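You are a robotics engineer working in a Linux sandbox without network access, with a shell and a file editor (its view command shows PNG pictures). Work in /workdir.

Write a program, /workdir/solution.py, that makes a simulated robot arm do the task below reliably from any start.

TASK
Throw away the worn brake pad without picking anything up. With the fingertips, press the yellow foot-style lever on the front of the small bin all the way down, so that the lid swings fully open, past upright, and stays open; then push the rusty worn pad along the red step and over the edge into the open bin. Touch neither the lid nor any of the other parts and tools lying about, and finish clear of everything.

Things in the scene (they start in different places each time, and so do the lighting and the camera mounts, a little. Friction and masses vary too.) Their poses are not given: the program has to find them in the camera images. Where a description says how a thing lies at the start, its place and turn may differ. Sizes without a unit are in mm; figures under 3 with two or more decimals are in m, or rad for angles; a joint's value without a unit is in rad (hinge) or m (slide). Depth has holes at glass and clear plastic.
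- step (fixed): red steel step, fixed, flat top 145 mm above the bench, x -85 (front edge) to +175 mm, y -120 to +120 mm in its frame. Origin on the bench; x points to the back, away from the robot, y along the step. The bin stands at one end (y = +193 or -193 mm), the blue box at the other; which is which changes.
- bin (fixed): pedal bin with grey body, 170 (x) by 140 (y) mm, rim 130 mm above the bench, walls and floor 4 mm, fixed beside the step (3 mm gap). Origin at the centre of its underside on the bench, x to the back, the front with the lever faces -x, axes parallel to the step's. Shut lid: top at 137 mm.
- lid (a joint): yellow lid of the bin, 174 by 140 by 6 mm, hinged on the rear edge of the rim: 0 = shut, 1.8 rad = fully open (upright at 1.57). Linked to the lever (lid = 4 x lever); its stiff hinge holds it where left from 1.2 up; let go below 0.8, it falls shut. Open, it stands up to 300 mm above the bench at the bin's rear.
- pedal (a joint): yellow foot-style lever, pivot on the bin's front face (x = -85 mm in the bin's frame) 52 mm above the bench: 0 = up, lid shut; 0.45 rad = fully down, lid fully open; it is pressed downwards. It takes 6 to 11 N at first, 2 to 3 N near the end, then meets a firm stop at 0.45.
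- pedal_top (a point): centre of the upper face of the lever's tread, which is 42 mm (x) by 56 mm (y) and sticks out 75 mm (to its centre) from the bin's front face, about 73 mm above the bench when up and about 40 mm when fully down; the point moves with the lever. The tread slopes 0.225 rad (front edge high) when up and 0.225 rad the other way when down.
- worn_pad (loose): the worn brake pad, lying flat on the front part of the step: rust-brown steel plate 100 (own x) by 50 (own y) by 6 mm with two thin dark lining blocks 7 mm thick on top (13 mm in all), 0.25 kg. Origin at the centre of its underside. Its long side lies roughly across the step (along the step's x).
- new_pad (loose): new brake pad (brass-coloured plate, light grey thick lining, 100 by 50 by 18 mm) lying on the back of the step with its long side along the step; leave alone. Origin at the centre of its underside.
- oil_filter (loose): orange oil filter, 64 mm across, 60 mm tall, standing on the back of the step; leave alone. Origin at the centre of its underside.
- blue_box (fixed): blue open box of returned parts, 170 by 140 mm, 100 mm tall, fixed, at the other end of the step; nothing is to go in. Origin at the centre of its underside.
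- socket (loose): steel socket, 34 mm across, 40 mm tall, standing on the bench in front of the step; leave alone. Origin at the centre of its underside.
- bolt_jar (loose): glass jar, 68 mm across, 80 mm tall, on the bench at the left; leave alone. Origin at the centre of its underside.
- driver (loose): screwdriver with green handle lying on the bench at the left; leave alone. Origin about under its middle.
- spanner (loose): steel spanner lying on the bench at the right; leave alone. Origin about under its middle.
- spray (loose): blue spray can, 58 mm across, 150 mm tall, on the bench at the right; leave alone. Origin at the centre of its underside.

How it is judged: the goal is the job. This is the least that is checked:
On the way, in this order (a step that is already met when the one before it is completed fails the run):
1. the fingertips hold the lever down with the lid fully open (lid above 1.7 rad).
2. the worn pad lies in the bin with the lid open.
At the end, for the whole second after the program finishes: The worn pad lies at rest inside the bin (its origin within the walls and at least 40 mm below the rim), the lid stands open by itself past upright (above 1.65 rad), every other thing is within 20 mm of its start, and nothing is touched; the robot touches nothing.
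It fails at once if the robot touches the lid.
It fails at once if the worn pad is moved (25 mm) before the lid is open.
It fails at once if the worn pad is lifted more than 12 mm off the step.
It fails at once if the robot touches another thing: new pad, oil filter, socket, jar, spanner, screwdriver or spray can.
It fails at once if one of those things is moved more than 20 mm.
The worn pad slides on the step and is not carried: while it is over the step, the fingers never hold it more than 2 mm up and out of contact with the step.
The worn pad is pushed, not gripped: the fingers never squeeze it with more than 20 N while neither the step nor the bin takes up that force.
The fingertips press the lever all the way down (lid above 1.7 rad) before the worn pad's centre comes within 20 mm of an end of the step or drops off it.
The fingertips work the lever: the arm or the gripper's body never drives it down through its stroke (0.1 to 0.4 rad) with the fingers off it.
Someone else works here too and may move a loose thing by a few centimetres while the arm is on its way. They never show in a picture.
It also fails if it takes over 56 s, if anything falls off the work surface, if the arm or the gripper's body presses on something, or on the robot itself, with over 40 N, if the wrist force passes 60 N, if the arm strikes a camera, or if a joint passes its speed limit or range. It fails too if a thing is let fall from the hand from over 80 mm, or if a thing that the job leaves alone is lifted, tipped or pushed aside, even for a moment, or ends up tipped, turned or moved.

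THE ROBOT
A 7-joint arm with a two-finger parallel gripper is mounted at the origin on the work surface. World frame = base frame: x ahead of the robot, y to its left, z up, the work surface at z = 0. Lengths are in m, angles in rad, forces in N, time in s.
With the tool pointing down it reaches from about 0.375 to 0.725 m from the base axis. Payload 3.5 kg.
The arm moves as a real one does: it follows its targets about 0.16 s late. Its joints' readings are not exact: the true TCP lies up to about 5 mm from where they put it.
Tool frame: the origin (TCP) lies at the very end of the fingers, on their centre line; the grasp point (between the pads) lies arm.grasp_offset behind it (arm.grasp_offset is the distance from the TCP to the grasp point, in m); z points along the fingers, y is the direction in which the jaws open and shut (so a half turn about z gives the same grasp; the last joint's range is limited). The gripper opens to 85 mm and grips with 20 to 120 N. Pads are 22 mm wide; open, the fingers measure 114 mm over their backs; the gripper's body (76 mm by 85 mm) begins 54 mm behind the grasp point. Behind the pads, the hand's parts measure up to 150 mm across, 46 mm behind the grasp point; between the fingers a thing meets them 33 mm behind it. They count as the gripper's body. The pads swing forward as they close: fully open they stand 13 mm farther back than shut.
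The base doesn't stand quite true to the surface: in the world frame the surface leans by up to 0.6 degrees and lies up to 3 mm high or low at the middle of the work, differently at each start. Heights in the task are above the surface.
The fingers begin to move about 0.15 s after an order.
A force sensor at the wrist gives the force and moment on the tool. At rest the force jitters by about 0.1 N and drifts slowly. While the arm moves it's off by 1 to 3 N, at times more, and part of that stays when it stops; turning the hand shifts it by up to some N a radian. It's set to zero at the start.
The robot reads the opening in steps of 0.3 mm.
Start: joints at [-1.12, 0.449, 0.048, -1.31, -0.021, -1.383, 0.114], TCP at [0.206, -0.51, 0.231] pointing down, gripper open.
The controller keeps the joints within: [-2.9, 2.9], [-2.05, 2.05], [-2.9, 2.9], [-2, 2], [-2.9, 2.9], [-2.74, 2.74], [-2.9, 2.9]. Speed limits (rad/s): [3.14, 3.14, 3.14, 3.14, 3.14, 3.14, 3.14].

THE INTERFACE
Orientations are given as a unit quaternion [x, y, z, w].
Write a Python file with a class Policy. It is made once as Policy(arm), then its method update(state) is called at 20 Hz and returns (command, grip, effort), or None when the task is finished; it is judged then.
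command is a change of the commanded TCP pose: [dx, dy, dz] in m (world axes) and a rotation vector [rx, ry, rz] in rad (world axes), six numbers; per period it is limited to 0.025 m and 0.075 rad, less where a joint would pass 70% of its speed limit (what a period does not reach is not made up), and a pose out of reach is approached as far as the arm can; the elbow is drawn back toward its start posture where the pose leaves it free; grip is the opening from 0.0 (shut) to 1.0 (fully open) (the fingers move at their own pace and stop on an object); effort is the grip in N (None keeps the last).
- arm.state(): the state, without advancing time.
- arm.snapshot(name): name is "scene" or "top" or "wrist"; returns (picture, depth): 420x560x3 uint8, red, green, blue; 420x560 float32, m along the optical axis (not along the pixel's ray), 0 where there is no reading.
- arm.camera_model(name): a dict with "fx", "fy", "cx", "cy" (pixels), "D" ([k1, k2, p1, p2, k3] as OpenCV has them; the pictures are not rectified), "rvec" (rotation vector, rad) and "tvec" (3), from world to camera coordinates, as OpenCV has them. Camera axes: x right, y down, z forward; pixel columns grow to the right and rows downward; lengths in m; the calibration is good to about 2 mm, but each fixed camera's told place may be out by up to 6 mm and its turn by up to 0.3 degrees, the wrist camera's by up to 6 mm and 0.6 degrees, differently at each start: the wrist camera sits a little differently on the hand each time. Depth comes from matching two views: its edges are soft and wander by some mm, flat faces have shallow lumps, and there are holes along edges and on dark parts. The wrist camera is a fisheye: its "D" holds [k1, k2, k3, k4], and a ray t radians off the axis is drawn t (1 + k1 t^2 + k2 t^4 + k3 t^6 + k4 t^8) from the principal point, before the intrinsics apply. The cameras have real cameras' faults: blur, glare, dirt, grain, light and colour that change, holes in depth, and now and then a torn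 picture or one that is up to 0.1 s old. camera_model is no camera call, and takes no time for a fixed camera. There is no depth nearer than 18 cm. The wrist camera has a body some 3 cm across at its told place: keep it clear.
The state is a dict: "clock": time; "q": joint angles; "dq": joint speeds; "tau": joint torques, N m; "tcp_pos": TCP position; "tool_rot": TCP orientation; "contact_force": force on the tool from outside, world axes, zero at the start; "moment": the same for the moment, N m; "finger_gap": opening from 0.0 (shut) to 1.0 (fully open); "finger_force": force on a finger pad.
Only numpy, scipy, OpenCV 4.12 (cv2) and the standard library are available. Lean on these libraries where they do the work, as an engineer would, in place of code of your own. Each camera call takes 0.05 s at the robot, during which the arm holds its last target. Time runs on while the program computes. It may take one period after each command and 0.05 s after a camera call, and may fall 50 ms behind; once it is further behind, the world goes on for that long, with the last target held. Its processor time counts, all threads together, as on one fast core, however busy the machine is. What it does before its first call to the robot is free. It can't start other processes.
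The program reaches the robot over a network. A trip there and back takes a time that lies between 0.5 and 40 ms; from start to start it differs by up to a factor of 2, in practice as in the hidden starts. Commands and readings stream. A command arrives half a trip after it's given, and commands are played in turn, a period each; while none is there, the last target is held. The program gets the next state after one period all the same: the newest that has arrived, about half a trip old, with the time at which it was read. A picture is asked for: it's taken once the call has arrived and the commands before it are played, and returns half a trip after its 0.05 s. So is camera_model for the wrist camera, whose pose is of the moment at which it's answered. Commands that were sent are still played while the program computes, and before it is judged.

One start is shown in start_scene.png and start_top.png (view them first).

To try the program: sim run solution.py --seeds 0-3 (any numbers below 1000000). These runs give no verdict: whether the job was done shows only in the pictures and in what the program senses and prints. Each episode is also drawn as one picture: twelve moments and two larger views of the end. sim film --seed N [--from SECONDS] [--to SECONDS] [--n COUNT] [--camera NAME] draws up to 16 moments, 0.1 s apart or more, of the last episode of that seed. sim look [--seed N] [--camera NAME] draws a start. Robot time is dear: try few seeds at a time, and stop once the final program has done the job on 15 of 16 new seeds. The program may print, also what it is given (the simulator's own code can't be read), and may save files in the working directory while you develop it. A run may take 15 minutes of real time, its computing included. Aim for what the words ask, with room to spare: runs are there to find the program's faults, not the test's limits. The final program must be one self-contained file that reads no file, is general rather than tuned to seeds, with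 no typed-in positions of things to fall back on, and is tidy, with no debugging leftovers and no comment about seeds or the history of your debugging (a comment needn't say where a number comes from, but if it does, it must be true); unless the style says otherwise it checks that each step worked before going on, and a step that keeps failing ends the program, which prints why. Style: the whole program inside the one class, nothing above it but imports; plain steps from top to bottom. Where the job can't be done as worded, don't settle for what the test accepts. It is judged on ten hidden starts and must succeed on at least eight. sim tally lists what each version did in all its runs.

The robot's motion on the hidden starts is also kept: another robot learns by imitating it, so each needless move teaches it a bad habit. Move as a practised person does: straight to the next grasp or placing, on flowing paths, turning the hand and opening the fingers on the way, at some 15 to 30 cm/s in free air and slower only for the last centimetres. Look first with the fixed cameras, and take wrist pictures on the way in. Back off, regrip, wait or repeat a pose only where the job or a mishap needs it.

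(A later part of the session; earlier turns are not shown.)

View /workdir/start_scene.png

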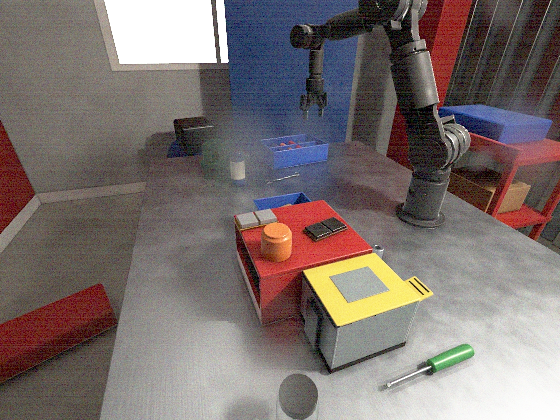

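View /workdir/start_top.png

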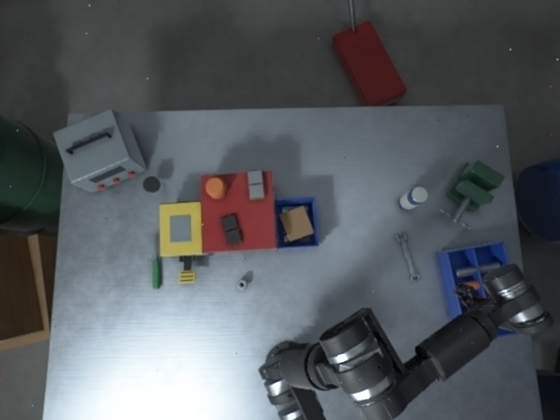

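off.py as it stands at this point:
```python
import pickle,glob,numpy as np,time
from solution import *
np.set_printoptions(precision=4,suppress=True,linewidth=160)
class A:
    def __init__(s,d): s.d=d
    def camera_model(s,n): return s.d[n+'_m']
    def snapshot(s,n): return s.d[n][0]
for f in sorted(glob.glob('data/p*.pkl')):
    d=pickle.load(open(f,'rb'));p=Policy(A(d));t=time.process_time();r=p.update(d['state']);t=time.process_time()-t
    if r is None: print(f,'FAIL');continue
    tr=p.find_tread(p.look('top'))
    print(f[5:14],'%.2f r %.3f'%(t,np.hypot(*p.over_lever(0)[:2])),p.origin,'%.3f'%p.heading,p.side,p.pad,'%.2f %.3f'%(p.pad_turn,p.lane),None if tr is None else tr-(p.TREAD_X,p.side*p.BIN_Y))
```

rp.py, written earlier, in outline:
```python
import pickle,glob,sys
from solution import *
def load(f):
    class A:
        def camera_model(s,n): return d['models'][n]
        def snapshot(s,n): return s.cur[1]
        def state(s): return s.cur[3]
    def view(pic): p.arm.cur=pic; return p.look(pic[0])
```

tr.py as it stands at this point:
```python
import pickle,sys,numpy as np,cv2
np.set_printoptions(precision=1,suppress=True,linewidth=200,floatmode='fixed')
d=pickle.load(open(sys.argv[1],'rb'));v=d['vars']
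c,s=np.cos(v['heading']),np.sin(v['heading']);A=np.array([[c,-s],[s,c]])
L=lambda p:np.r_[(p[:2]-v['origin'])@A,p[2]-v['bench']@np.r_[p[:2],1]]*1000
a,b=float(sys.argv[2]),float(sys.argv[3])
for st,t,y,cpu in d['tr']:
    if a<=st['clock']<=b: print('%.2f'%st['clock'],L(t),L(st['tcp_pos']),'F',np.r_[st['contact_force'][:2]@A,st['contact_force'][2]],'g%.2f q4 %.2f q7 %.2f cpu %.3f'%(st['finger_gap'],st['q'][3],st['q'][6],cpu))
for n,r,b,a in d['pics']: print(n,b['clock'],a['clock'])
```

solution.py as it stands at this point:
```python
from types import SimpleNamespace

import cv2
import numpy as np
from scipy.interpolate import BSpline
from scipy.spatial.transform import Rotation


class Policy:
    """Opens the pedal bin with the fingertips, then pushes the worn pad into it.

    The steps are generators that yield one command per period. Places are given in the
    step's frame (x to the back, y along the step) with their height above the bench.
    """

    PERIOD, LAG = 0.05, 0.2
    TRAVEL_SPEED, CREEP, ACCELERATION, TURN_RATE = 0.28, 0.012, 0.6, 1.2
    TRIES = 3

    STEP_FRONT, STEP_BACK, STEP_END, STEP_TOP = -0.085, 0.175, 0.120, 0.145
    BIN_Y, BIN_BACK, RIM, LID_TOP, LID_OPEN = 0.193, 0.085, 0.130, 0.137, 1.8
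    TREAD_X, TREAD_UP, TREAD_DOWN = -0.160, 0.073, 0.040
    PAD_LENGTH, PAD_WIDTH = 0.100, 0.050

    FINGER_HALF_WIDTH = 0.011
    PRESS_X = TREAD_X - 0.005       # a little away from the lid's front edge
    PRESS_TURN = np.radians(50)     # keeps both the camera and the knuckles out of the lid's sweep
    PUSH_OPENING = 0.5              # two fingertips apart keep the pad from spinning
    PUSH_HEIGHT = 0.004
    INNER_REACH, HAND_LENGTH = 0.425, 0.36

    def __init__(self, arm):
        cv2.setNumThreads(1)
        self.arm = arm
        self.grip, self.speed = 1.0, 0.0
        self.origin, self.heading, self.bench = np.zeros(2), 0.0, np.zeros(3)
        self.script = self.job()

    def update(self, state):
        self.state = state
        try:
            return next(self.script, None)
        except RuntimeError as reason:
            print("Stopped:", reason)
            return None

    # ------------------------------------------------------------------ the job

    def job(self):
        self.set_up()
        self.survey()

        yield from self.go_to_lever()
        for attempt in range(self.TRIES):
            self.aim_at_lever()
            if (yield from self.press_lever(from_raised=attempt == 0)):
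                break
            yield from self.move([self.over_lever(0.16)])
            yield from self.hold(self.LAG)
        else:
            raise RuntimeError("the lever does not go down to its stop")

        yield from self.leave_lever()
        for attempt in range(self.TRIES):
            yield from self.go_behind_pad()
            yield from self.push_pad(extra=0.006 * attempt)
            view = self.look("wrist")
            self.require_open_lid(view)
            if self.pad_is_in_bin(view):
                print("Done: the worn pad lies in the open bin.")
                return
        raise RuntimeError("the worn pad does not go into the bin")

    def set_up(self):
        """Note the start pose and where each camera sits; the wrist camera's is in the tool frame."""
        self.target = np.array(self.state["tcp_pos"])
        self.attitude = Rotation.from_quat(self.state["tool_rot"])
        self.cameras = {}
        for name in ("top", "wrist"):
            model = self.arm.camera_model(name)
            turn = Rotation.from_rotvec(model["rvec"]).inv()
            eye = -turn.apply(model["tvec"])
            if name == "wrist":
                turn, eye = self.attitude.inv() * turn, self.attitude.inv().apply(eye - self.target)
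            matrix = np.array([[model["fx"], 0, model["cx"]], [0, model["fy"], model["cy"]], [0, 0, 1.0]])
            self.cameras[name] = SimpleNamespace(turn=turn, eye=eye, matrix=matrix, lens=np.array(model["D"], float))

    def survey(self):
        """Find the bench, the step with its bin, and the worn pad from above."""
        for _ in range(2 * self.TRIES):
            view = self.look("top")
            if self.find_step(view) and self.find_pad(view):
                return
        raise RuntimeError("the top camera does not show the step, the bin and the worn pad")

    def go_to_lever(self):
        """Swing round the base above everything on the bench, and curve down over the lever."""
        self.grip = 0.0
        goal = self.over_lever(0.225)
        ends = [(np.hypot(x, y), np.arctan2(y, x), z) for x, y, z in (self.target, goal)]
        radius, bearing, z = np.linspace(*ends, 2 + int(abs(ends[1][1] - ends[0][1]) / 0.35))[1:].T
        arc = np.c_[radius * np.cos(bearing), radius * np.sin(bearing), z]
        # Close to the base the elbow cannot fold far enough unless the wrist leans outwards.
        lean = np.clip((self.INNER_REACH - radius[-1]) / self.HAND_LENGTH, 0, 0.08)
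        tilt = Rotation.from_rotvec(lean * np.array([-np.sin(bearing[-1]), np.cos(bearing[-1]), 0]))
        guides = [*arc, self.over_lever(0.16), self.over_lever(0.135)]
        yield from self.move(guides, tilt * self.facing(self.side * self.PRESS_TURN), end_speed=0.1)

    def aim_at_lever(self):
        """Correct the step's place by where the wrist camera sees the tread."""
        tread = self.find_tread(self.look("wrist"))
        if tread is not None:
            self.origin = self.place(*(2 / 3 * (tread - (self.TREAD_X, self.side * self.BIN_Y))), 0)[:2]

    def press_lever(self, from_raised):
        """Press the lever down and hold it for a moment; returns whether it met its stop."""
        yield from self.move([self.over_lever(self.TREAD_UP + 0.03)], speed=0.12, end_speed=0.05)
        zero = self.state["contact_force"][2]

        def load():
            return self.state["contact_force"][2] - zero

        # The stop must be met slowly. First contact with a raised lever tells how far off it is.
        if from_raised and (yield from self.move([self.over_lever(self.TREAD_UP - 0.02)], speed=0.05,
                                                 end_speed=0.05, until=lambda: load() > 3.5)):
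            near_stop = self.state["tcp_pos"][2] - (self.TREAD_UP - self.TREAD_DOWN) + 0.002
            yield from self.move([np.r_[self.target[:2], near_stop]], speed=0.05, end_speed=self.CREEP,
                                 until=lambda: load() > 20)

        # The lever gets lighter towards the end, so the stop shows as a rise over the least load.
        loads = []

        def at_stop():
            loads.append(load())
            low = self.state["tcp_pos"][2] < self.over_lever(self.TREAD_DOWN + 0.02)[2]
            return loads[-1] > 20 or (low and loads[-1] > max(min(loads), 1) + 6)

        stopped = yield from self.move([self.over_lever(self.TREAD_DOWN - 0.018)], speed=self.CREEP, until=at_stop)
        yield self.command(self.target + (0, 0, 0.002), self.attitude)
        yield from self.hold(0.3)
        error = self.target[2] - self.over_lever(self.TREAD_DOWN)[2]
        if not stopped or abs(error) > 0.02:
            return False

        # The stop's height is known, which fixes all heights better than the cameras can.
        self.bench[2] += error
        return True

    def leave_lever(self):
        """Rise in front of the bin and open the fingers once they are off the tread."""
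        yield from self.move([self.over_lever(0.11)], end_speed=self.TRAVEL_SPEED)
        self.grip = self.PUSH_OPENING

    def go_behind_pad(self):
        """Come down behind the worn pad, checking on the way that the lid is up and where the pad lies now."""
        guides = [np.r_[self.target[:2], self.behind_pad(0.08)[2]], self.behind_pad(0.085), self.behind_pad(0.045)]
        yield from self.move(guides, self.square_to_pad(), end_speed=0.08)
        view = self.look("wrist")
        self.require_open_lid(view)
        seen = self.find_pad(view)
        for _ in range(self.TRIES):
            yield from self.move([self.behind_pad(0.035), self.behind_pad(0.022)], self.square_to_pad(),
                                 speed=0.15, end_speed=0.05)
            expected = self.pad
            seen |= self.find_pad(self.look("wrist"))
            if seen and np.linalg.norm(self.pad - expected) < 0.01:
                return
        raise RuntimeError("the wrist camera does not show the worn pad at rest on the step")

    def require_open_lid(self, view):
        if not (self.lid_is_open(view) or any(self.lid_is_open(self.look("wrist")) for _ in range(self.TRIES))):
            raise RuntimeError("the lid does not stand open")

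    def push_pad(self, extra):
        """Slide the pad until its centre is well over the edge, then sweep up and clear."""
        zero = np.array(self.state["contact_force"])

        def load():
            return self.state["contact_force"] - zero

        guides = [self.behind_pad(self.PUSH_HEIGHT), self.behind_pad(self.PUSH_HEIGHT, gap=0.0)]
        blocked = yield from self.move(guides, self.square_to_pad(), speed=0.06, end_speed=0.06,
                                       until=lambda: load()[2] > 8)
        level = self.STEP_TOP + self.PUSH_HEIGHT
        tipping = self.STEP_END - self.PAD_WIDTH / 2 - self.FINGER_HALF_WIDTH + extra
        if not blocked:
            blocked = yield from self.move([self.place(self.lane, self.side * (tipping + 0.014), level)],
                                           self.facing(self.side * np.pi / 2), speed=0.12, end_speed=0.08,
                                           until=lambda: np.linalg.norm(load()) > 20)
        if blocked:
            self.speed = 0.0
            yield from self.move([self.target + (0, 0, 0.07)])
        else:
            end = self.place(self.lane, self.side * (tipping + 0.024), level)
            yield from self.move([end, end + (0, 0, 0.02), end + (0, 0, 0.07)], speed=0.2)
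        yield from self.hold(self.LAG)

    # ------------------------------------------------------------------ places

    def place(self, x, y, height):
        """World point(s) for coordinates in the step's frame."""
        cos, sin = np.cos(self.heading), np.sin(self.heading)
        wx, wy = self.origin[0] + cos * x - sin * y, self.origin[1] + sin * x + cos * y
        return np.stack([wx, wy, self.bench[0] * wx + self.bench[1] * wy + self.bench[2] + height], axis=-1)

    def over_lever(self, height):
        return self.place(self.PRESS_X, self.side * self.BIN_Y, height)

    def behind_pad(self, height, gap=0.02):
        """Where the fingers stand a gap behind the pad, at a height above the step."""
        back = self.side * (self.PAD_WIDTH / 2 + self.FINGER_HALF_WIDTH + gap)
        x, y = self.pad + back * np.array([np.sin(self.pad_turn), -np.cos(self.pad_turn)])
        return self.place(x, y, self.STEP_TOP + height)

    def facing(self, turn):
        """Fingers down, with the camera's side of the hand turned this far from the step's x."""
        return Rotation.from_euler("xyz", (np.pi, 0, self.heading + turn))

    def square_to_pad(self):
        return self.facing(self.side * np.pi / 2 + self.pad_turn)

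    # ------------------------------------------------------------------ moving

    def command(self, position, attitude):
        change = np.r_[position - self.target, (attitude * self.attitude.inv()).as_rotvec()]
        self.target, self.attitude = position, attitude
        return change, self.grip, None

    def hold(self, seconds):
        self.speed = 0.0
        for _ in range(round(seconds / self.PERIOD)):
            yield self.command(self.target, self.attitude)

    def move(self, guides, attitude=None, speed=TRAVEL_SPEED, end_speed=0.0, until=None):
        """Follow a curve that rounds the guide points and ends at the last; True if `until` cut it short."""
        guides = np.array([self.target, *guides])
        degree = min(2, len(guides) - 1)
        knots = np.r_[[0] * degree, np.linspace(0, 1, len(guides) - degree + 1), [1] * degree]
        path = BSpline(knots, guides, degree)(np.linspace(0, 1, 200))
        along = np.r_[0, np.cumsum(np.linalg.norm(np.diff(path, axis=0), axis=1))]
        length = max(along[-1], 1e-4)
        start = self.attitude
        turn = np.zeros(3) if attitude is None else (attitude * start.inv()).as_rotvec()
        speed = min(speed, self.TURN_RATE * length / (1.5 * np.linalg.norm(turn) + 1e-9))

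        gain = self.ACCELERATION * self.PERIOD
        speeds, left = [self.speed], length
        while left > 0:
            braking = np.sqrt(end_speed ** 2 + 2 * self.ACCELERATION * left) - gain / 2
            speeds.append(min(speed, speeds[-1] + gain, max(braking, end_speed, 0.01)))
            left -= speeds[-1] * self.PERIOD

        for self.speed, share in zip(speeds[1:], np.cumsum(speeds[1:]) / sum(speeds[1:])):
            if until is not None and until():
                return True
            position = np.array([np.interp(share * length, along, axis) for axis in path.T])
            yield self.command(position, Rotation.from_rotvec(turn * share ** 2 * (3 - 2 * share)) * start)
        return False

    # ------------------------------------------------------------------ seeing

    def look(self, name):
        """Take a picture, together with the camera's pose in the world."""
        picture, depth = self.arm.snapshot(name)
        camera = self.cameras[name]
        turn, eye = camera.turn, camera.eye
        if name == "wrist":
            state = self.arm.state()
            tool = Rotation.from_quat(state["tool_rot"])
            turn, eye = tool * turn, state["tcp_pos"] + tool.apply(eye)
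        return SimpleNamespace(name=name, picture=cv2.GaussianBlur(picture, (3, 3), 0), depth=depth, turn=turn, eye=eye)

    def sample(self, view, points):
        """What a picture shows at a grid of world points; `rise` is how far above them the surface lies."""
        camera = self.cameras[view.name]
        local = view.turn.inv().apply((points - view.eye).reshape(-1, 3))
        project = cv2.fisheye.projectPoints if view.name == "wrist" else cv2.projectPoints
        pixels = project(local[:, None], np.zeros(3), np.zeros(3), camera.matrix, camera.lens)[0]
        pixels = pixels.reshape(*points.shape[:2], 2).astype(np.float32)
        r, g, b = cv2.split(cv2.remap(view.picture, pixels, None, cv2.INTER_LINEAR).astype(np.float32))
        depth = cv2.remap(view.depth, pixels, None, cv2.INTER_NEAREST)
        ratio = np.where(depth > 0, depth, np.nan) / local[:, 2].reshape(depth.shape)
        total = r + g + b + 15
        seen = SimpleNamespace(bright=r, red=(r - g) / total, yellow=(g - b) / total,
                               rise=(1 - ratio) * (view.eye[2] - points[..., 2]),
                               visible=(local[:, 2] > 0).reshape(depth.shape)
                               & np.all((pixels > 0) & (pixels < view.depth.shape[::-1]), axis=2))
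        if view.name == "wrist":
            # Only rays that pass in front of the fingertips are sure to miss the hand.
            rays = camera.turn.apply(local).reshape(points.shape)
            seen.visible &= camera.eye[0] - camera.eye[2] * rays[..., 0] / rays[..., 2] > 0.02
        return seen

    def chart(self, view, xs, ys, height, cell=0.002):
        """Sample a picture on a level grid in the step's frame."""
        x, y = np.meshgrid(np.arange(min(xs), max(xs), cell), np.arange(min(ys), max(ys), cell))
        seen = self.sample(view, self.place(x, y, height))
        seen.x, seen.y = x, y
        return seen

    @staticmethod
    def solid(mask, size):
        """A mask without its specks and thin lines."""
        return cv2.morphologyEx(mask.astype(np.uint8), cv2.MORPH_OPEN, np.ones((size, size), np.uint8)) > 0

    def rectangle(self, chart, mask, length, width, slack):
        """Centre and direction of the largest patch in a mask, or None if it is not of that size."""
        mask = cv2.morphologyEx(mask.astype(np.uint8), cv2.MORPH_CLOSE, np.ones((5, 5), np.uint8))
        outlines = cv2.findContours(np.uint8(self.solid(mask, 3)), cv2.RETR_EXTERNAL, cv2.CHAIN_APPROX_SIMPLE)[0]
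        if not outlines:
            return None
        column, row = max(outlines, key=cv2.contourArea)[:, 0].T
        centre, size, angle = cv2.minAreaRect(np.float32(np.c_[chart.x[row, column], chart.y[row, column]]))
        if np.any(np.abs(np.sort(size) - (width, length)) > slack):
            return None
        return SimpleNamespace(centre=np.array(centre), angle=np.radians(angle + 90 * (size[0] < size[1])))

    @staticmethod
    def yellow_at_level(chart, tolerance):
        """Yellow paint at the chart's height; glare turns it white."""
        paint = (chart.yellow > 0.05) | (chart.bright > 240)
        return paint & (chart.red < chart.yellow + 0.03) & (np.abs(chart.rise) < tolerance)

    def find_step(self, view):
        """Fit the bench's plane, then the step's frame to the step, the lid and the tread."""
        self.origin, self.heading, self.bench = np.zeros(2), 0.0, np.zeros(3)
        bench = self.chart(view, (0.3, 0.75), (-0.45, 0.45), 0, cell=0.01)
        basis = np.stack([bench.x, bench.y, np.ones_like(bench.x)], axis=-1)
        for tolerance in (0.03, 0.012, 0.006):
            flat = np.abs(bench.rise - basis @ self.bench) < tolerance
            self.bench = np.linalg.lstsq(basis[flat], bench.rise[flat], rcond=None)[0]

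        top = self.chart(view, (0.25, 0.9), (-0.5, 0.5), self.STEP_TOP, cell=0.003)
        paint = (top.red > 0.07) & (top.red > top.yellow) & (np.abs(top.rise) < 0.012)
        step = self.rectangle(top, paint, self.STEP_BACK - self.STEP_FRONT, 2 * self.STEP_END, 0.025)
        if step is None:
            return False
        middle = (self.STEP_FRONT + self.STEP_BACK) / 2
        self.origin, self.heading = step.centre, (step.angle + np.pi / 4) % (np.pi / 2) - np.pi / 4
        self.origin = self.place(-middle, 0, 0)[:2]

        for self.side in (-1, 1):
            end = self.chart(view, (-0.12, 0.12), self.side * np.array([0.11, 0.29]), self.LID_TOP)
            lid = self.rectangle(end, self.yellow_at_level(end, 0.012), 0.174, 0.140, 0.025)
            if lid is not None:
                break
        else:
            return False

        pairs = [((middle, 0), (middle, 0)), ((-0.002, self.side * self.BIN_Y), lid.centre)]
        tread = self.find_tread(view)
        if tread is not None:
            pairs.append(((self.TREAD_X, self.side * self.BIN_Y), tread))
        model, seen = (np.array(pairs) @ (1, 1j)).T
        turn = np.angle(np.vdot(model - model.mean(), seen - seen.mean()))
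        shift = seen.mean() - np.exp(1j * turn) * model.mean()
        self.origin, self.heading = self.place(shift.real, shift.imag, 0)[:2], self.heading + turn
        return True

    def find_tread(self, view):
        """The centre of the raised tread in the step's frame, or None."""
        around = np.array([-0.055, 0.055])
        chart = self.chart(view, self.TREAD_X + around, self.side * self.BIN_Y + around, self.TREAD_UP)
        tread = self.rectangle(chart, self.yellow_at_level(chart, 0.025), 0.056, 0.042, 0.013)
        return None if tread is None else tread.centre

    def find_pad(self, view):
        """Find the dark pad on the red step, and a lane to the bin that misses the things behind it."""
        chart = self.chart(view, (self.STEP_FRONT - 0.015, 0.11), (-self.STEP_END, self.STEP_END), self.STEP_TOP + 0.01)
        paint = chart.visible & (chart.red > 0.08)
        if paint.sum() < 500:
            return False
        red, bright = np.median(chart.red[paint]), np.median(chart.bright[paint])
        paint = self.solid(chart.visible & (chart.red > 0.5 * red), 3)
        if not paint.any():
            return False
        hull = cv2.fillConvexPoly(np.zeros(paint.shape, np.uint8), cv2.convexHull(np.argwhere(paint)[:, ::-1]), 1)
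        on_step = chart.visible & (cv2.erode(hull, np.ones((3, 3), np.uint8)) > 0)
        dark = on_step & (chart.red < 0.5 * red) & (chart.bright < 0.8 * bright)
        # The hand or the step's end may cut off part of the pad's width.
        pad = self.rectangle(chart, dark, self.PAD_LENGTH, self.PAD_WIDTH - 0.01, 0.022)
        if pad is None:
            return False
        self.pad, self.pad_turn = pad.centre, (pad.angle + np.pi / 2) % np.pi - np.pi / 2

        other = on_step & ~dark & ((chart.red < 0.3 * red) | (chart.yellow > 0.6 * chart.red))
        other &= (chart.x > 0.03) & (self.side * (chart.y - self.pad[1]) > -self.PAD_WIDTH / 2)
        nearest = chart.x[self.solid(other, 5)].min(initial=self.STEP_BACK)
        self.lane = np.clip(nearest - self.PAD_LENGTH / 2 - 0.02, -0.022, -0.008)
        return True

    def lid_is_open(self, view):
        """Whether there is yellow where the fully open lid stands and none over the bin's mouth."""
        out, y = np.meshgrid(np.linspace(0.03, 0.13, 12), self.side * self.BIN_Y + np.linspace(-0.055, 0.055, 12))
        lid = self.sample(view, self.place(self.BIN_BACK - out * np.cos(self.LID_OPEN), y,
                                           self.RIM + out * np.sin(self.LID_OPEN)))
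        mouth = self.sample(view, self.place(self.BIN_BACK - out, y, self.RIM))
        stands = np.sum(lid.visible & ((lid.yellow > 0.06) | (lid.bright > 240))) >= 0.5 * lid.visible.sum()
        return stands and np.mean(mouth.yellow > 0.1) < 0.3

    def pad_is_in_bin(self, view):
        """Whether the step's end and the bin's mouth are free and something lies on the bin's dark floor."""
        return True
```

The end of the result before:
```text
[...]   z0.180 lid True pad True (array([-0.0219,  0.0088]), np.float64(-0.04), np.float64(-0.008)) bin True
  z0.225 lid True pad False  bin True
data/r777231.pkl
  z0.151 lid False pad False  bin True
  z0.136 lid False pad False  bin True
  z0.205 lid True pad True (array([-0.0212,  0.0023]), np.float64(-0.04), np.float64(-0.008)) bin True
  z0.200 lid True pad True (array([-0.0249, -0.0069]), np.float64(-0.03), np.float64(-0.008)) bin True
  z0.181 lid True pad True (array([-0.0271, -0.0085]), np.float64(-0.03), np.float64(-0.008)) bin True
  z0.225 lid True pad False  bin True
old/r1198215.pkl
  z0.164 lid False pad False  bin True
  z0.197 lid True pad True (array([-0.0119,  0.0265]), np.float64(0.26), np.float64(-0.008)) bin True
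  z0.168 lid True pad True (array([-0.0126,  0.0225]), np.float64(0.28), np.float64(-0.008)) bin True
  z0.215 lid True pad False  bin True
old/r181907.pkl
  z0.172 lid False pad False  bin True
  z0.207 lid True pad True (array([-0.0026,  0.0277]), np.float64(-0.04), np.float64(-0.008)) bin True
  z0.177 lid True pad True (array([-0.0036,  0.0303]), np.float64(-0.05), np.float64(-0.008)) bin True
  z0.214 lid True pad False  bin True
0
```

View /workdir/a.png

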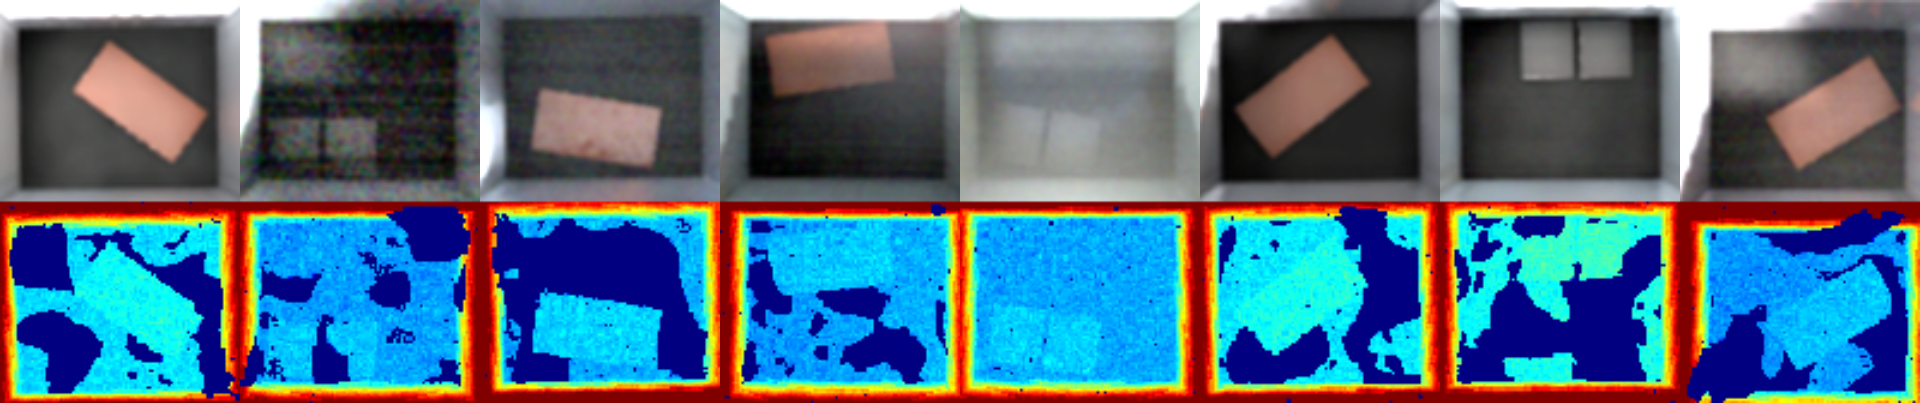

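```bash
cd /workdir; python3 - <<'E'
s=open('solution.py').read()
a=s.index('    def find_pad');b=s.index('    def lid_is_open')
s=s[:a]+'''    def chart_step(self, view):
        """Chart the step's front part, marking `dark` things and `other` things on its red top."""
        chart = self.chart(view, (self.STEP_FRONT - 0.015, 0.11), (-self.STEP_END, self.STEP_END), self.STEP_TOP + 0.01)
        paint = self.solid(chart.visible & (chart.red > 0.08), 3)
        if paint.sum() < 500:
            return None
        red, bright = np.median(chart.red[paint]), np.median(chart.bright[paint])
        outline = cv2.convexHull(np.argwhere(paint & (chart.red > 0.5 * red))[:, ::-1])
        top = cv2.fillConvexPoly(np.zeros(paint.shape, np.uint8), outline, 1)
        on_step = chart.visible & (cv2.erode(top, np.ones((3, 3), np.uint8)) > 0)
        chart.dark = on_step & (chart.red < 0.5 * red) & (chart.bright < 0.8 * bright)
        chart.other = on_step & ~chart.dark & ((chart.red < 0.3 * red) | (chart.yellow > 0.6 * chart.red))
        return chart

    def find_pad(self, view):
        """Find the worn pad, and a lane to the bin that misses the things behind it."""
        chart = self.chart_step(view)
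        # The hand or the step's end may cut off part of the pad's width.
        pad = chart and self.rectangle(chart, chart.dark, self.PAD_LENGTH, self.PAD_WIDTH - 0.01, 0.022)
        if pad is None:
            return False
        self.pad, self.pad_turn = pad.centre, (pad.angle + np.pi / 2) % np.pi - np.pi / 2
        ahead = (chart.x > 0.03) & (self.side * (chart.y - self.pad[1]) > -self.PAD_WIDTH / 2)
        nearest = chart.x[self.solid(chart.other & ahead, 5)].min(initial=self.STEP_BACK)
        self.lane = np.clip(nearest - self.PAD_LENGTH / 2 - 0.02, -0.022, -0.008)
        return True

'''+s[b:]
s=s[:s.index('    def pad_is_in_bin')]+'''    def pad_has_dropped(self, view):
        """Whether the pad is neither on the step's end nor caught in the bin's mouth."""
        step = self.chart_step(view)
        if step is None or self.solid(step.dark & (step.x < 0.05), 5).sum() > 150:
            return False
        mouth = self.chart(view, (-0.06, 0.06), self.side * np.array([0.14, 0.22]), self.RIM)
        return np.mean(mouth.rise > -0.015) < 0.1
'''
s=s.replace('''            if self.pad_is_in_bin(view):
                print("Done: the worn pad lies in the open bin.")
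                return
''','''            if self.pad_has_dropped(view):
                print("Done: the worn pad has dropped into the bin and the lid stands open.")
                return
            self.find_pad(view)
''')
s=s.replace('''            yield from self.move([end, end + (0, 0, 0.02), end + (0, 0, 0.07)], speed=0.2)
''','''            clear = self.place(self.lane, self.side * 0.06, level + 0.1)
            yield from self.move([end, end + (0, 0, 0.025), clear])
''')
s=s.replace('''            loads.append(load())
            low = self.state["tcp_pos"][2] < self.over_lever(self.TREAD_DOWN + 0.02)[2]
            return loads[-1] > 20 or (low and loads[-1] > max(min(loads), 1) + 6)
''','''            if self.state["tcp_pos"][2] < self.over_lever(self.TREAD_DOWN + 0.02)[2]:
                loads.append(max(load(), 1))
            return load() > min(loads + [14]) + 6
''')
s=s.replace('''        for self.speed, share in zip(speeds[1:], np.cumsum(speeds[1:]) / sum(speeds[1:])):
            if until is not None and until():
                return True
''','''        for pace, share in zip(speeds[1:], np.cumsum(speeds[1:]) / sum(speeds[1:])):
            if until is not None and until():
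                return True
            self.speed = pace
''')
s=s.replace('''        for self.side in (-1, 1):
            end = self.chart(view, (-0.12, 0.12), self.side *''','''        for side in (-1, 1):
            end = self.chart(view, (-0.12, 0.12), side *''').replace('''            if lid is not None:
                break''','''            if lid is not None:
                self.side = side
                break''')
open('solution.py','w').write(s)
E
sed -i 's/pad_is_in_bin/pad_has_dropped/' rp.py; python3 rp.py | grep -v "z0.1[2-6]" | cut -c1-130; python3 off.py | grep -c FAIL; mv data/r*.pkl old/
cat solution.py hook.py > dev.py;  sim run dev.py --seeds 100-103 | grep -v -e printed -e "run$"
```

```text
data/r108460.pkl
  z0.201 lid True pad True (array([-0.0187,  0.0201]), np.float64(-0.14), np.float64(-0.008)) bin False
  z0.175 lid True pad True (array([-0.021,  0.017]), np.float64(-0.14), np.float64(-0.008)) bin False
  z0.218 lid True pad False  bin True
data/r1850947.pkl
  z0.205 lid True pad True (array([-0.024 , -0.0056]), np.float64(0.07), np.float64(-0.008)) bin False
  z0.178 lid True pad True (array([-0.0251, -0.0022]), np.float64(0.07), np.float64(-0.008)) bin False
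  z0.221 lid True pad False  bin True
data/r3195635.pkl
  z0.207 lid True pad True (array([-0.0065, -0.0149]), np.float64(-0.24), np.float64(-0.008)) bin False
  z0.181 lid True pad True (array([-0.0056, -0.0186]), np.float64(-0.24), np.float64(-0.008)) bin False
  z0.223 lid True pad False  bin True
data/r3379124.pkl
  z0.202 lid True pad True (array([-0.0196, -0.0238]), np.float64(0.12), np.float64(-0.008)) bin False
  z0.175 lid True pad True (array([-0.0206, -0.021 ]), np.float64(0.1), np.float64(-0.008)) bin False
  z0.218 lid True pad False  bin True
data/r4306898.pkl
  z0.203 lid True pad True (array([-0.0178, -0.0034]), np.float64(0.27), np.float64(-0.008)) bin False
  z0.176 lid True pad True (array([-0.0206, -0.0086]), np.float64(0.26), np.float64(-0.008)) bin False
  z0.172 lid True pad True (array([-0.0203, -0.0048]), np.float64(0.24), np.float64(-0.008)) bin False
  z0.171 lid True pad True (array([-0.0202, -0.0041]), np.float64(0.24), np.float64(-0.008)) bin False
data/r4426815.pkl
  z0.207 lid True pad True (array([-0.0297,  0.0192]), np.float64(0.22), np.float64(-0.008)) bin False
  z0.180 lid True pad True (array([-0.0324,  0.0166]), np.float64(0.23), np.float64(-0.008)) bin False
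  z0.176 lid True pad True (array([-0.033 ,  0.0162]), np.float64(0.21), np.float64(-0.008)) bin False
  z0.174 lid True pad True (array([-0.0329,  0.0164]), np.float64(0.21), np.float64(-0.008)) bin False
data/r7462985.pkl
  z0.206 lid True pad True (array([-0.0197,  0.0083]), np.float64(-0.03), np.float64(-0.008)) bin False
  z0.180 lid True pad True (array([-0.022 ,  0.0088]), np.float64(-0.04), np.float64(-0.008)) bin False
  z0.225 lid True pad False  bin True
data/r777231.pkl
  z0.205 lid True pad True (array([-0.0212,  0.0023]), np.float64(-0.04), np.float64(-0.008)) bin False
  z0.200 lid True pad True (array([-0.0249, -0.0069]), np.float64(-0.03), np.float64(-0.008)) bin False
  z0.181 lid True pad True (array([-0.0271, -0.0085]), np.float64(-0.03), np.float64(-0.008)) bin False
  z0.225 lid True pad False  bin True
old/r1198215.pkl
  z0.197 lid True pad True (array([-0.0119,  0.0265]), np.float64(0.26), np.float64(-0.008)) bin False
  z0.215 lid True pad False  bin True
old/r181907.pkl
  z0.172 lid False pad False  bin True
  z0.207 lid True pad True (array([-0.0026,  0.0277]), np.float64(-0.04), np.float64(-0.008)) bin False
  z0.177 lid True pad True (array([-0.0036,  0.0303]), np.float64(-0.05), np.float64(-0.008)) bin False
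  z0.214 lid True pad False  bin False
0
seed 100: ran (13.01 s, 0.08 s of it while the program computed)
  peaks (forces smoothed over 0.04 s; joint_speed as a share of its limit): {'wrist_N': 13.42, 'joint_speed': 0.58}
      top tread [ 0.007 -0.002]
     0.00 top pad True [-0.0208  0.0044] 0.322 lane -0.008
      wrist tread [0.001 0.004]
      press True side 1 r 0.459 q4 -1.892 dz 0.0003 meas-cmd 0.0026 F 7.4
     8.53 wrist pad True [-0.0138  0.0052] 0.306 lane -0.008
     8.87 wrist pad True [-0.0145  0.0057] 0.291 lane -0.008
    Done: the worn pad has dropped into the bin and the lid stands open.
    /workdir/data/r702270.pkl
seed 101: ran (11.92 s, 0.07 s of it while the program computed)
  peaks (forces smoothed over 0.04 s; joint_speed as a share of its limit): {'wrist_N': 22.77, 'joint_speed': 0.43}
      top tread [0.008 0.003]
     0.00 top pad True [-0.0393  0.0227] -0.064 lane -0.008
      wrist tread [-0.002  0.   ]
      press True side -1 r 0.472 q4 -1.836 dz 0.0005 meas-cmd 0.0016 F 15.8
     7.12 wrist pad True [-0.0299  0.0292] -0.083 lane -0.008
     7.47 wrist pad True [-0.0284  0.0257] -0.071 lane -0.008
    Done: the worn pad has dropped into the bin and the lid stands open.
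    /workdir/data/r790068.pkl
seed 102: ran (11.76 s, 0.08 s of it while the program computed)
  peaks (forces smoothed over 0.04 s; joint_speed as a share of its limit): {'wrist_N': 17.63, 'joint_speed': 0.32}
      top tread [0.008 0.002]
     0.00 top pad True [-0.0217  0.0248] 0.245 lane -0.008
      wrist tread [-0.004 -0.009]
      press True side -1 r 0.460 q4 -1.875 dz 0.0017 meas-cmd 0.0026 F 10.6
     7.06 wrist pad True [-0.0188  0.0232] 0.266 lane -0.008
     7.39 wrist pad True [-0.02   0.019] 0.322 lane -0.008
    Done: the worn pad has dropped into the bin and the lid stands open.
    /workdir/data/r577195.pkl
seed 103: ran (13.23 s, 0.09 s of it while the program computed)
  peaks (forces smoothed over 0.04 s; joint_speed as a share of its limit): {'wrist_N': 16.49, 'joint_speed': 0.37}
      top tread [ 0.009 -0.004]
     0.00 top pad True [-0.0136 -0.0132] -0.142 lane -0.008
      wrist tread [ 0.002 -0.018]
      press True side 1 r 0.475 q4 -1.863 dz 0.0047 meas-cmd 0.0013 F 9.2
     8.57 wrist pad True [-0.0112 -0.0191] -0.146 lane -0.008
     8.90 wrist pad True [-0.0125 -0.0165] -0.153 lane -0.008
    Done: the worn pad has dropped into the bin and the lid stands open.
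    /workdir/data/r1678631.pkl
seed 100 drawn, picture: /workdir/pics/film_56_100.png
seed 101 drawn, picture: /workdir/pics/film_56_101.png
seed 102 drawn, picture: /workdir/pics/film_56_102.png
seed 103 drawn, picture: /workdir/pics/film_56_103.png
```

```bash
cd /workdir; cat > dbg.py <<'E'
from rp import *
d,p,view=load('old/r181907.pkl');v=view([x for x in d['pics'] if x[0]=='wrist'][-1]);c=p.chart_step(v)
print(p.solid(c.dark&(c.x<.05),5).sum(),np.mean(p.chart(v,(-.06,.06),p.side*np.array([.14,.22]),.13).rise>-.015),c.visible.sum())
A=rgb(p,v,(-.1,.11),(-.12,.12),.155);B=A.copy();B[~c.visible]*=.3;B[c.dark]=(0,255,0)
d,p,view=load('data/r1678631.pkl');x=[x for x in d['pics'] if x[0]=='wrist'][0];v=view(x)
print(x[2]['tcp_pos'],x[3]['tcp_pos'])
a=np.array([-.055,.055]);c=p.chart(v,-.16+a,.193+a,.073);C=rgb(p,v,-.16+a,.193+a,.073);D=C.copy();D[p.yellow_at_level(c,.025)]=(0,255,0);print(np.nanmedian(c.rise[p.yellow_at_level(c,.025)]))
cv2.imwrite('a.png',np.hstack([cv2.resize(np.uint8(i),(420,420),interpolation=0) for i in(A,B,C,D)]+[x[1][0][...,::-1]]))
E
python3 dbg.py; python3 tr.py data/r1678631.pkl 3.7 7
```

View /workdir/a.png

View /workdir/pics/film_56_103.png

```text
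3.73 [-166.3  205.0  168.7] [-156.3  176.4  216.2] F [-1.0  0.6 -0.0] g0.00 q4 -1.69 q7 -0.15 cpu 0.000
3.78 [-166.3  205.0  158.1] [-161.8  189.0  210.3] F [-0.8  0.4  0.8] g0.00 q4 -1.70 q7 -0.14 cpu 0.000
3.83 [-166.3  205.0  149.0] [-165.6  198.1  201.5] F [-2.1  2.0  0.2] g0.00 q4 -1.71 q7 -0.13 cpu 0.000
3.88 [-166.3  205.0  141.4] [-167.8  202.4  191.1] F [-1.9  1.5 -0.4] g0.00 q4 -1.73 q7 -0.13 cpu 0.000
3.93 [-166.3  205.0  135.2] [-169.1  204.7  180.2] F [-1.5  0.3  0.8] g0.00 q4 -1.75 q7 -0.13 cpu 0.000
3.98 [-166.3  205.0  130.3] [-169.8  205.8  169.8] F [-1.3  0.8 -0.6] g0.00 q4 -1.76 q7 -0.13 cpu 0.001
4.03 [-166.1  203.0  124.9] [-170.1  206.1  160.3] F [-1.6  1.5 -1.8] g0.00 q4 -1.78 q7 -0.13 cpu 0.017
4.17 [-165.9  201.0  119.5] [-169.6  203.7  141.5] F [-1.1  0.3  0.5] g0.00 q4 -1.80 q7 -0.13 cpu 0.001
4.22 [-165.7  198.9  114.1] [-169.3  203.2  137.6] F [-1.5  0.5  0.9] g0.00 q4 -1.81 q7 -0.13 cpu 0.000
4.27 [-165.4  196.9  108.7] [-169.1  203.3  133.9] F [-0.8  1.2  0.5] g0.00 q4 -1.81 q7 -0.13 cpu 0.001
4.32 [-165.2  195.1  103.9] [-169.2  203.0  129.6] F [-1.1  1.0  0.2] g0.00 q4 -1.82 q7 -0.13 cpu 0.000
4.37 [-165.1  193.8  100.5] [-169.6  202.3  124.6] F [-0.1  0.3 -0.1] g0.00 q4 -1.82 q7 -0.13 cpu 0.000
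4.42 [-165.0  193.0   98.3] [-169.7  201.2  119.4] F [-0.6  0.8  0.4] g0.00 q4 -1.83 q7 -0.14 cpu 0.001
4.47 [-165.0  193.0   95.8] [-169.6  199.2  114.2] F [-0.6  1.3 -0.6] g0.00 q4 -1.84 q7 -0.14 cpu 0.000
4.52 [-165.0  193.0   93.3] [-169.1  196.6  109.5] F [-0.5  0.3 -1.1] g0.00 q4 -1.84 q7 -0.14 cpu 0.000
4.57 [-165.0  193.0   90.8] [-168.5  193.7  105.6] F [-1.1  1.0  0.5] g0.00 q4 -1.85 q7 -0.15 cpu 0.000
4.62 [-165.0  193.0   88.3] [-167.6  191.2  102.3] F [-1.2  1.4  0.2] g0.00 q4 -1.85 q7 -0.15 cpu 0.000
4.67 [-165.0  193.0   85.8] [-167.5  190.2   99.4] F [-1.3  0.9 -0.1] g0.00 q4 -1.85 q7 -0.15 cpu 0.000
4.72 [-165.0  193.0   83.3] [-167.7  190.3   96.6] F [-0.9  0.3 -0.6] g0.00 q4 -1.85 q7 -0.15 cpu 0.000
4.77 [-165.0  193.0   80.8] [-167.8  190.6   94.0] F [-0.9  0.9  0.2] g0.00 q4 -1.85 q7 -0.15 cpu 0.000
4.82 [-165.0  193.0   78.3] [-167.9  190.9   91.4] F [-0.7  0.9  0.0] g0.00 q4 -1.86 q7 -0.16 cpu 0.000
4.87 [-165.0  193.0   75.8] [-168.0  191.1   88.9] F [-0.5  0.6 -0.4] g0.00 q4 -1.86 q7 -0.16 cpu 0.000
4.92 [-165.0  193.0   73.3] [-168.1  191.3   86.3] F [-1.9  0.2  0.1] g0.00 q4 -1.86 q7 -0.16 cpu 0.000
4.97 [-165.0  193.0   70.8] [-168.1  191.5   83.8] F [-1.2  0.5 -0.3] g0.00 q4 -1.86 q7 -0.16 cpu 0.000
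5.02 [-165.0  193.0   68.3] [-168.2  191.6   81.2] F [-1.5  0.8  0.3] g0.00 q4 -1.86 q7 -0.16 cpu 0.000
5.07 [-165.0  193.0   65.8] [-168.3  191.9   78.7] F [-1.4  0.2  0.2] g0.00 q4 -1.86 q7 -0.16 cpu 0.000
5.12 [-165.0  193.0   63.3] [-168.7  191.9   76.8] F [-2.8 -0.3  6.9] g-0.00 q4 -1.86 q7 -0.16 cpu 0.002
5.17 [-165.0  193.0   60.8] [-169.1  192.0   74.4] F [-3.4 -0.8  8.5] g0.00 q4 -1.86 q7 -0.17 cpu 0.000
5.22 [-165.0  193.0   58.3] [-169.6  192.0   71.8] F [-3.8 -0.3  8.5] g0.00 q4 -1.87 q7 -0.17 cpu 0.001
5.27 [-165.0  193.0   55.8] [-170.0  192.1   69.2] F [-4.6 -0.3  8.0] g0.00 q4 -1.87 q7 -0.17 cpu 0.000
5.32 [-165.0  193.0   53.4] [-170.2  192.2   66.6] F [-5.1 -0.7  8.3] g0.00 q4 -1.87 q7 -0.17 cpu 0.000
5.37 [-165.0  193.0   50.9] [-170.3  192.3   64.1] F [-5.8 -0.7  7.9] g0.00 q4 -1.87 q7 -0.17 cpu 0.000
5.42 [-165.0  193.0   48.4] [-170.4  192.3   61.5] F [-4.6 -0.4  7.3] g0.00 q4 -1.87 q7 -0.17 cpu 0.000
5.47 [-165.0  193.0   46.3] [-170.5  192.4   59.0] F [-4.9 -1.2  7.5] g0.00 q4 -1.87 q7 -0.17 cpu 0.000
5.52 [-165.0  193.0   45.7] [-170.5  192.4   56.5] F [-5.0 -1.4  8.1] g-0.00 q4 -1.87 q7 -0.17 cpu 0.000
5.57 [-165.0  193.0   45.1] [-170.5  192.4   54.1] F [-4.6 -1.5  7.0] g-0.00 q4 -1.87 q7 -0.17 cpu 0.000
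5.62 [-165.0  193.0   44.5] [-170.4  192.5   51.7] F [-4.5 -1.4  5.8] g-0.00 q4 -1.87 q7 -0.17 cpu 0.000
5.67 [-165.0  193.0   44.0] [-170.3  192.5   49.8] F [-3.8 -1.2  4.6] g-0.00 q4 -1.87 q7 -0.18 cpu 0.000
5.72 [-165.0  193.0   43.4] [-170.2  192.5   48.3] F [-4.1  0.8  4.1] g-0.00 q4 -1.87 q7 -0.18 cpu 0.000
5.77 [-165.0  193.0   42.8] [-170.1  192.5   47.1] F [-3.7  0.3  3.4] g-0.00 q4 -1.87 q7 -0.18 cpu 0.000
5.82 [-165.0  193.0   42.2] [-170.0  192.5   46.1] F [-3.1  0.4  2.8] g-0.00 q4 -1.87 q7 -0.18 cpu 0.000
5.87 [-165.0  193.0   41.6] [-170.0  192.4   45.3] F [-1.7  1.6  3.0] g-0.00 q4 -1.87 q7 -0.18 cpu 0.000
5.92 [-165.0  193.0   41.0] [-169.9  192.4   44.5] F [-1.2  1.3  2.4] g-0.00 q4 -1.87 q7 -0.19 cpu 0.000
5.97 [-165.0  193.0   40.4] [-169.8  192.4   43.9] F [-1.2  1.1  2.6] g-0.00 q4 -1.87 q7 -0.19 cpu 0.000
6.02 [-165.0  193.0   39.8] [-169.7  192.4   43.4] F [-1.5  1.1  2.1] g-0.00 q4 -1.87 q7 -0.19 cpu 0.000
6.07 [-165.0  193.0   39.2] [-169.6  192.4   42.8] F [-1.6  0.9  2.1] g-0.00 q4 -1.87 q7 -0.19 cpu 0.000
6.12 [-165.0  193.0   38.6] [-169.5  192.5   42.3] F [-1.7  0.8  1.9] g-0.00 q4 -1.87 q7 -0.19 cpu 0.001
6.17 [-165.0  193.0   38.0] [-169.4  192.5   41.7] F [-1.7  0.8  1.8] g-0.00 q4 -1.87 q7 -0.20 cpu 0.000
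6.22 [-165.0  193.0   40.0] [-169.3  192.5   41.3] F [-3.9  0.3  8.2] g-0.00 q4 -1.87 q7 -0.20 cpu 0.000
6.27 [-165.0  193.0   40.0] [-169.2  192.5   41.1] F [-5.9  0.0 13.4] g-0.00 q4 -1.87 q7 -0.20 cpu 0.001
6.32 [-165.0  193.0   40.0] [-169.2  192.4   41.0] F [-7.0 -0.2 17.4] g-0.00 q4 -1.87 q7 -0.20 cpu 0.000
6.37 [-165.0  193.0   40.0] [-169.2  192.5   41.1] F [-6.7 -0.2 13.9] g-0.00 q4 -1.87 q7 -0.21 cpu 0.000
6.42 [-165.0  193.0   40.0] [-169.2  192.5   41.2] F [-6.6 -0.2 11.4] g-0.00 q4 -1.87 q7 -0.21 cpu 0.000
6.47 [-165.0  193.0   40.0] [-169.2  192.5   41.3] F [-6.3 -0.0 10.1] g-0.00 q4 -1.86 q7 -0.21 cpu 0.001
6.52 [-165.0  193.0   40.0] [-169.2  192.5   41.3] F [-6.0 -0.1  9.5] g-0.00 q4 -1.86 q7 -0.21 cpu 0.000
6.57 [-165.0  193.0   41.3] [-169.2  192.5   41.3] F [-6.1 -0.2  9.2] g-0.00 q4 -1.86 q7 -0.21 cpu 0.000
6.62 [-165.0  193.0   43.9] [-169.2  192.5   41.3] F [-6.1 -0.3  9.1] g-0.00 q4 -1.86 q7 -0.22 cpu 0.000
6.67 [-165.0  193.0   47.7] [-169.2  192.5   41.3] F [-6.3 -0.6  8.4] g-0.00 q4 -1.86 q7 -0.22 cpu 0.000
6.72 [-165.0  193.0   52.9] [-169.2  192.5   41.6] F [-4.9 -0.3  4.5] g-0.00 q4 -1.86 q7 -0.22 cpu 0.000
6.77 [-165.0  193.0   59.3] [-169.0  192.6   42.0] F [-1.6  0.5  0.6] g-0.00 q4 -1.86 q7 -0.22 cpu 0.000
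6.82 [-165.0  193.0   67.1] [-168.8  192.6   43.3] F [-1.3  0.7 -0.8] g-0.00 q4 -1.86 q7 -0.22 cpu 0.000
6.87 [-165.0  193.0   76.1] [-168.4  192.3   46.3] F [-1.0  1.2 -0.4] g0.00 q4 -1.85 q7 -0.22 cpu 0.000
6.92 [-165.0  193.0   86.4] [-168.2  191.8   50.8] F [-0.4  0.8 -1.4] g0.00 q4 -1.85 q7 -0.23 cpu 0.000
6.97 [-165.0  193.0   98.0] [-167.8  191.2   56.7] F [-0.1  1.0 -0.9] g0.00 q4 -1.84 q7 -0.23 cpu 0.000
top 0.0167 0.0917
wrist 4.0333 4.1167
wrist 8.5667 8.65
wrist 8.9 8.9833
wrist 11.8333 11.9167
Traceback (most recent call last):
  File "/workdir/dbg.py", line 3, in <module>
    print(p.solid(c.dark&(c.x<.05),5).sum(),np.mean(p.chart(v,(-.06,.06),p.side*np.array([.14,.22]),.13).rise>-.015),c.visible.sum())
                  ^^^^^^
AttributeError: 'NoneType' object has no attribute 'dark'
```

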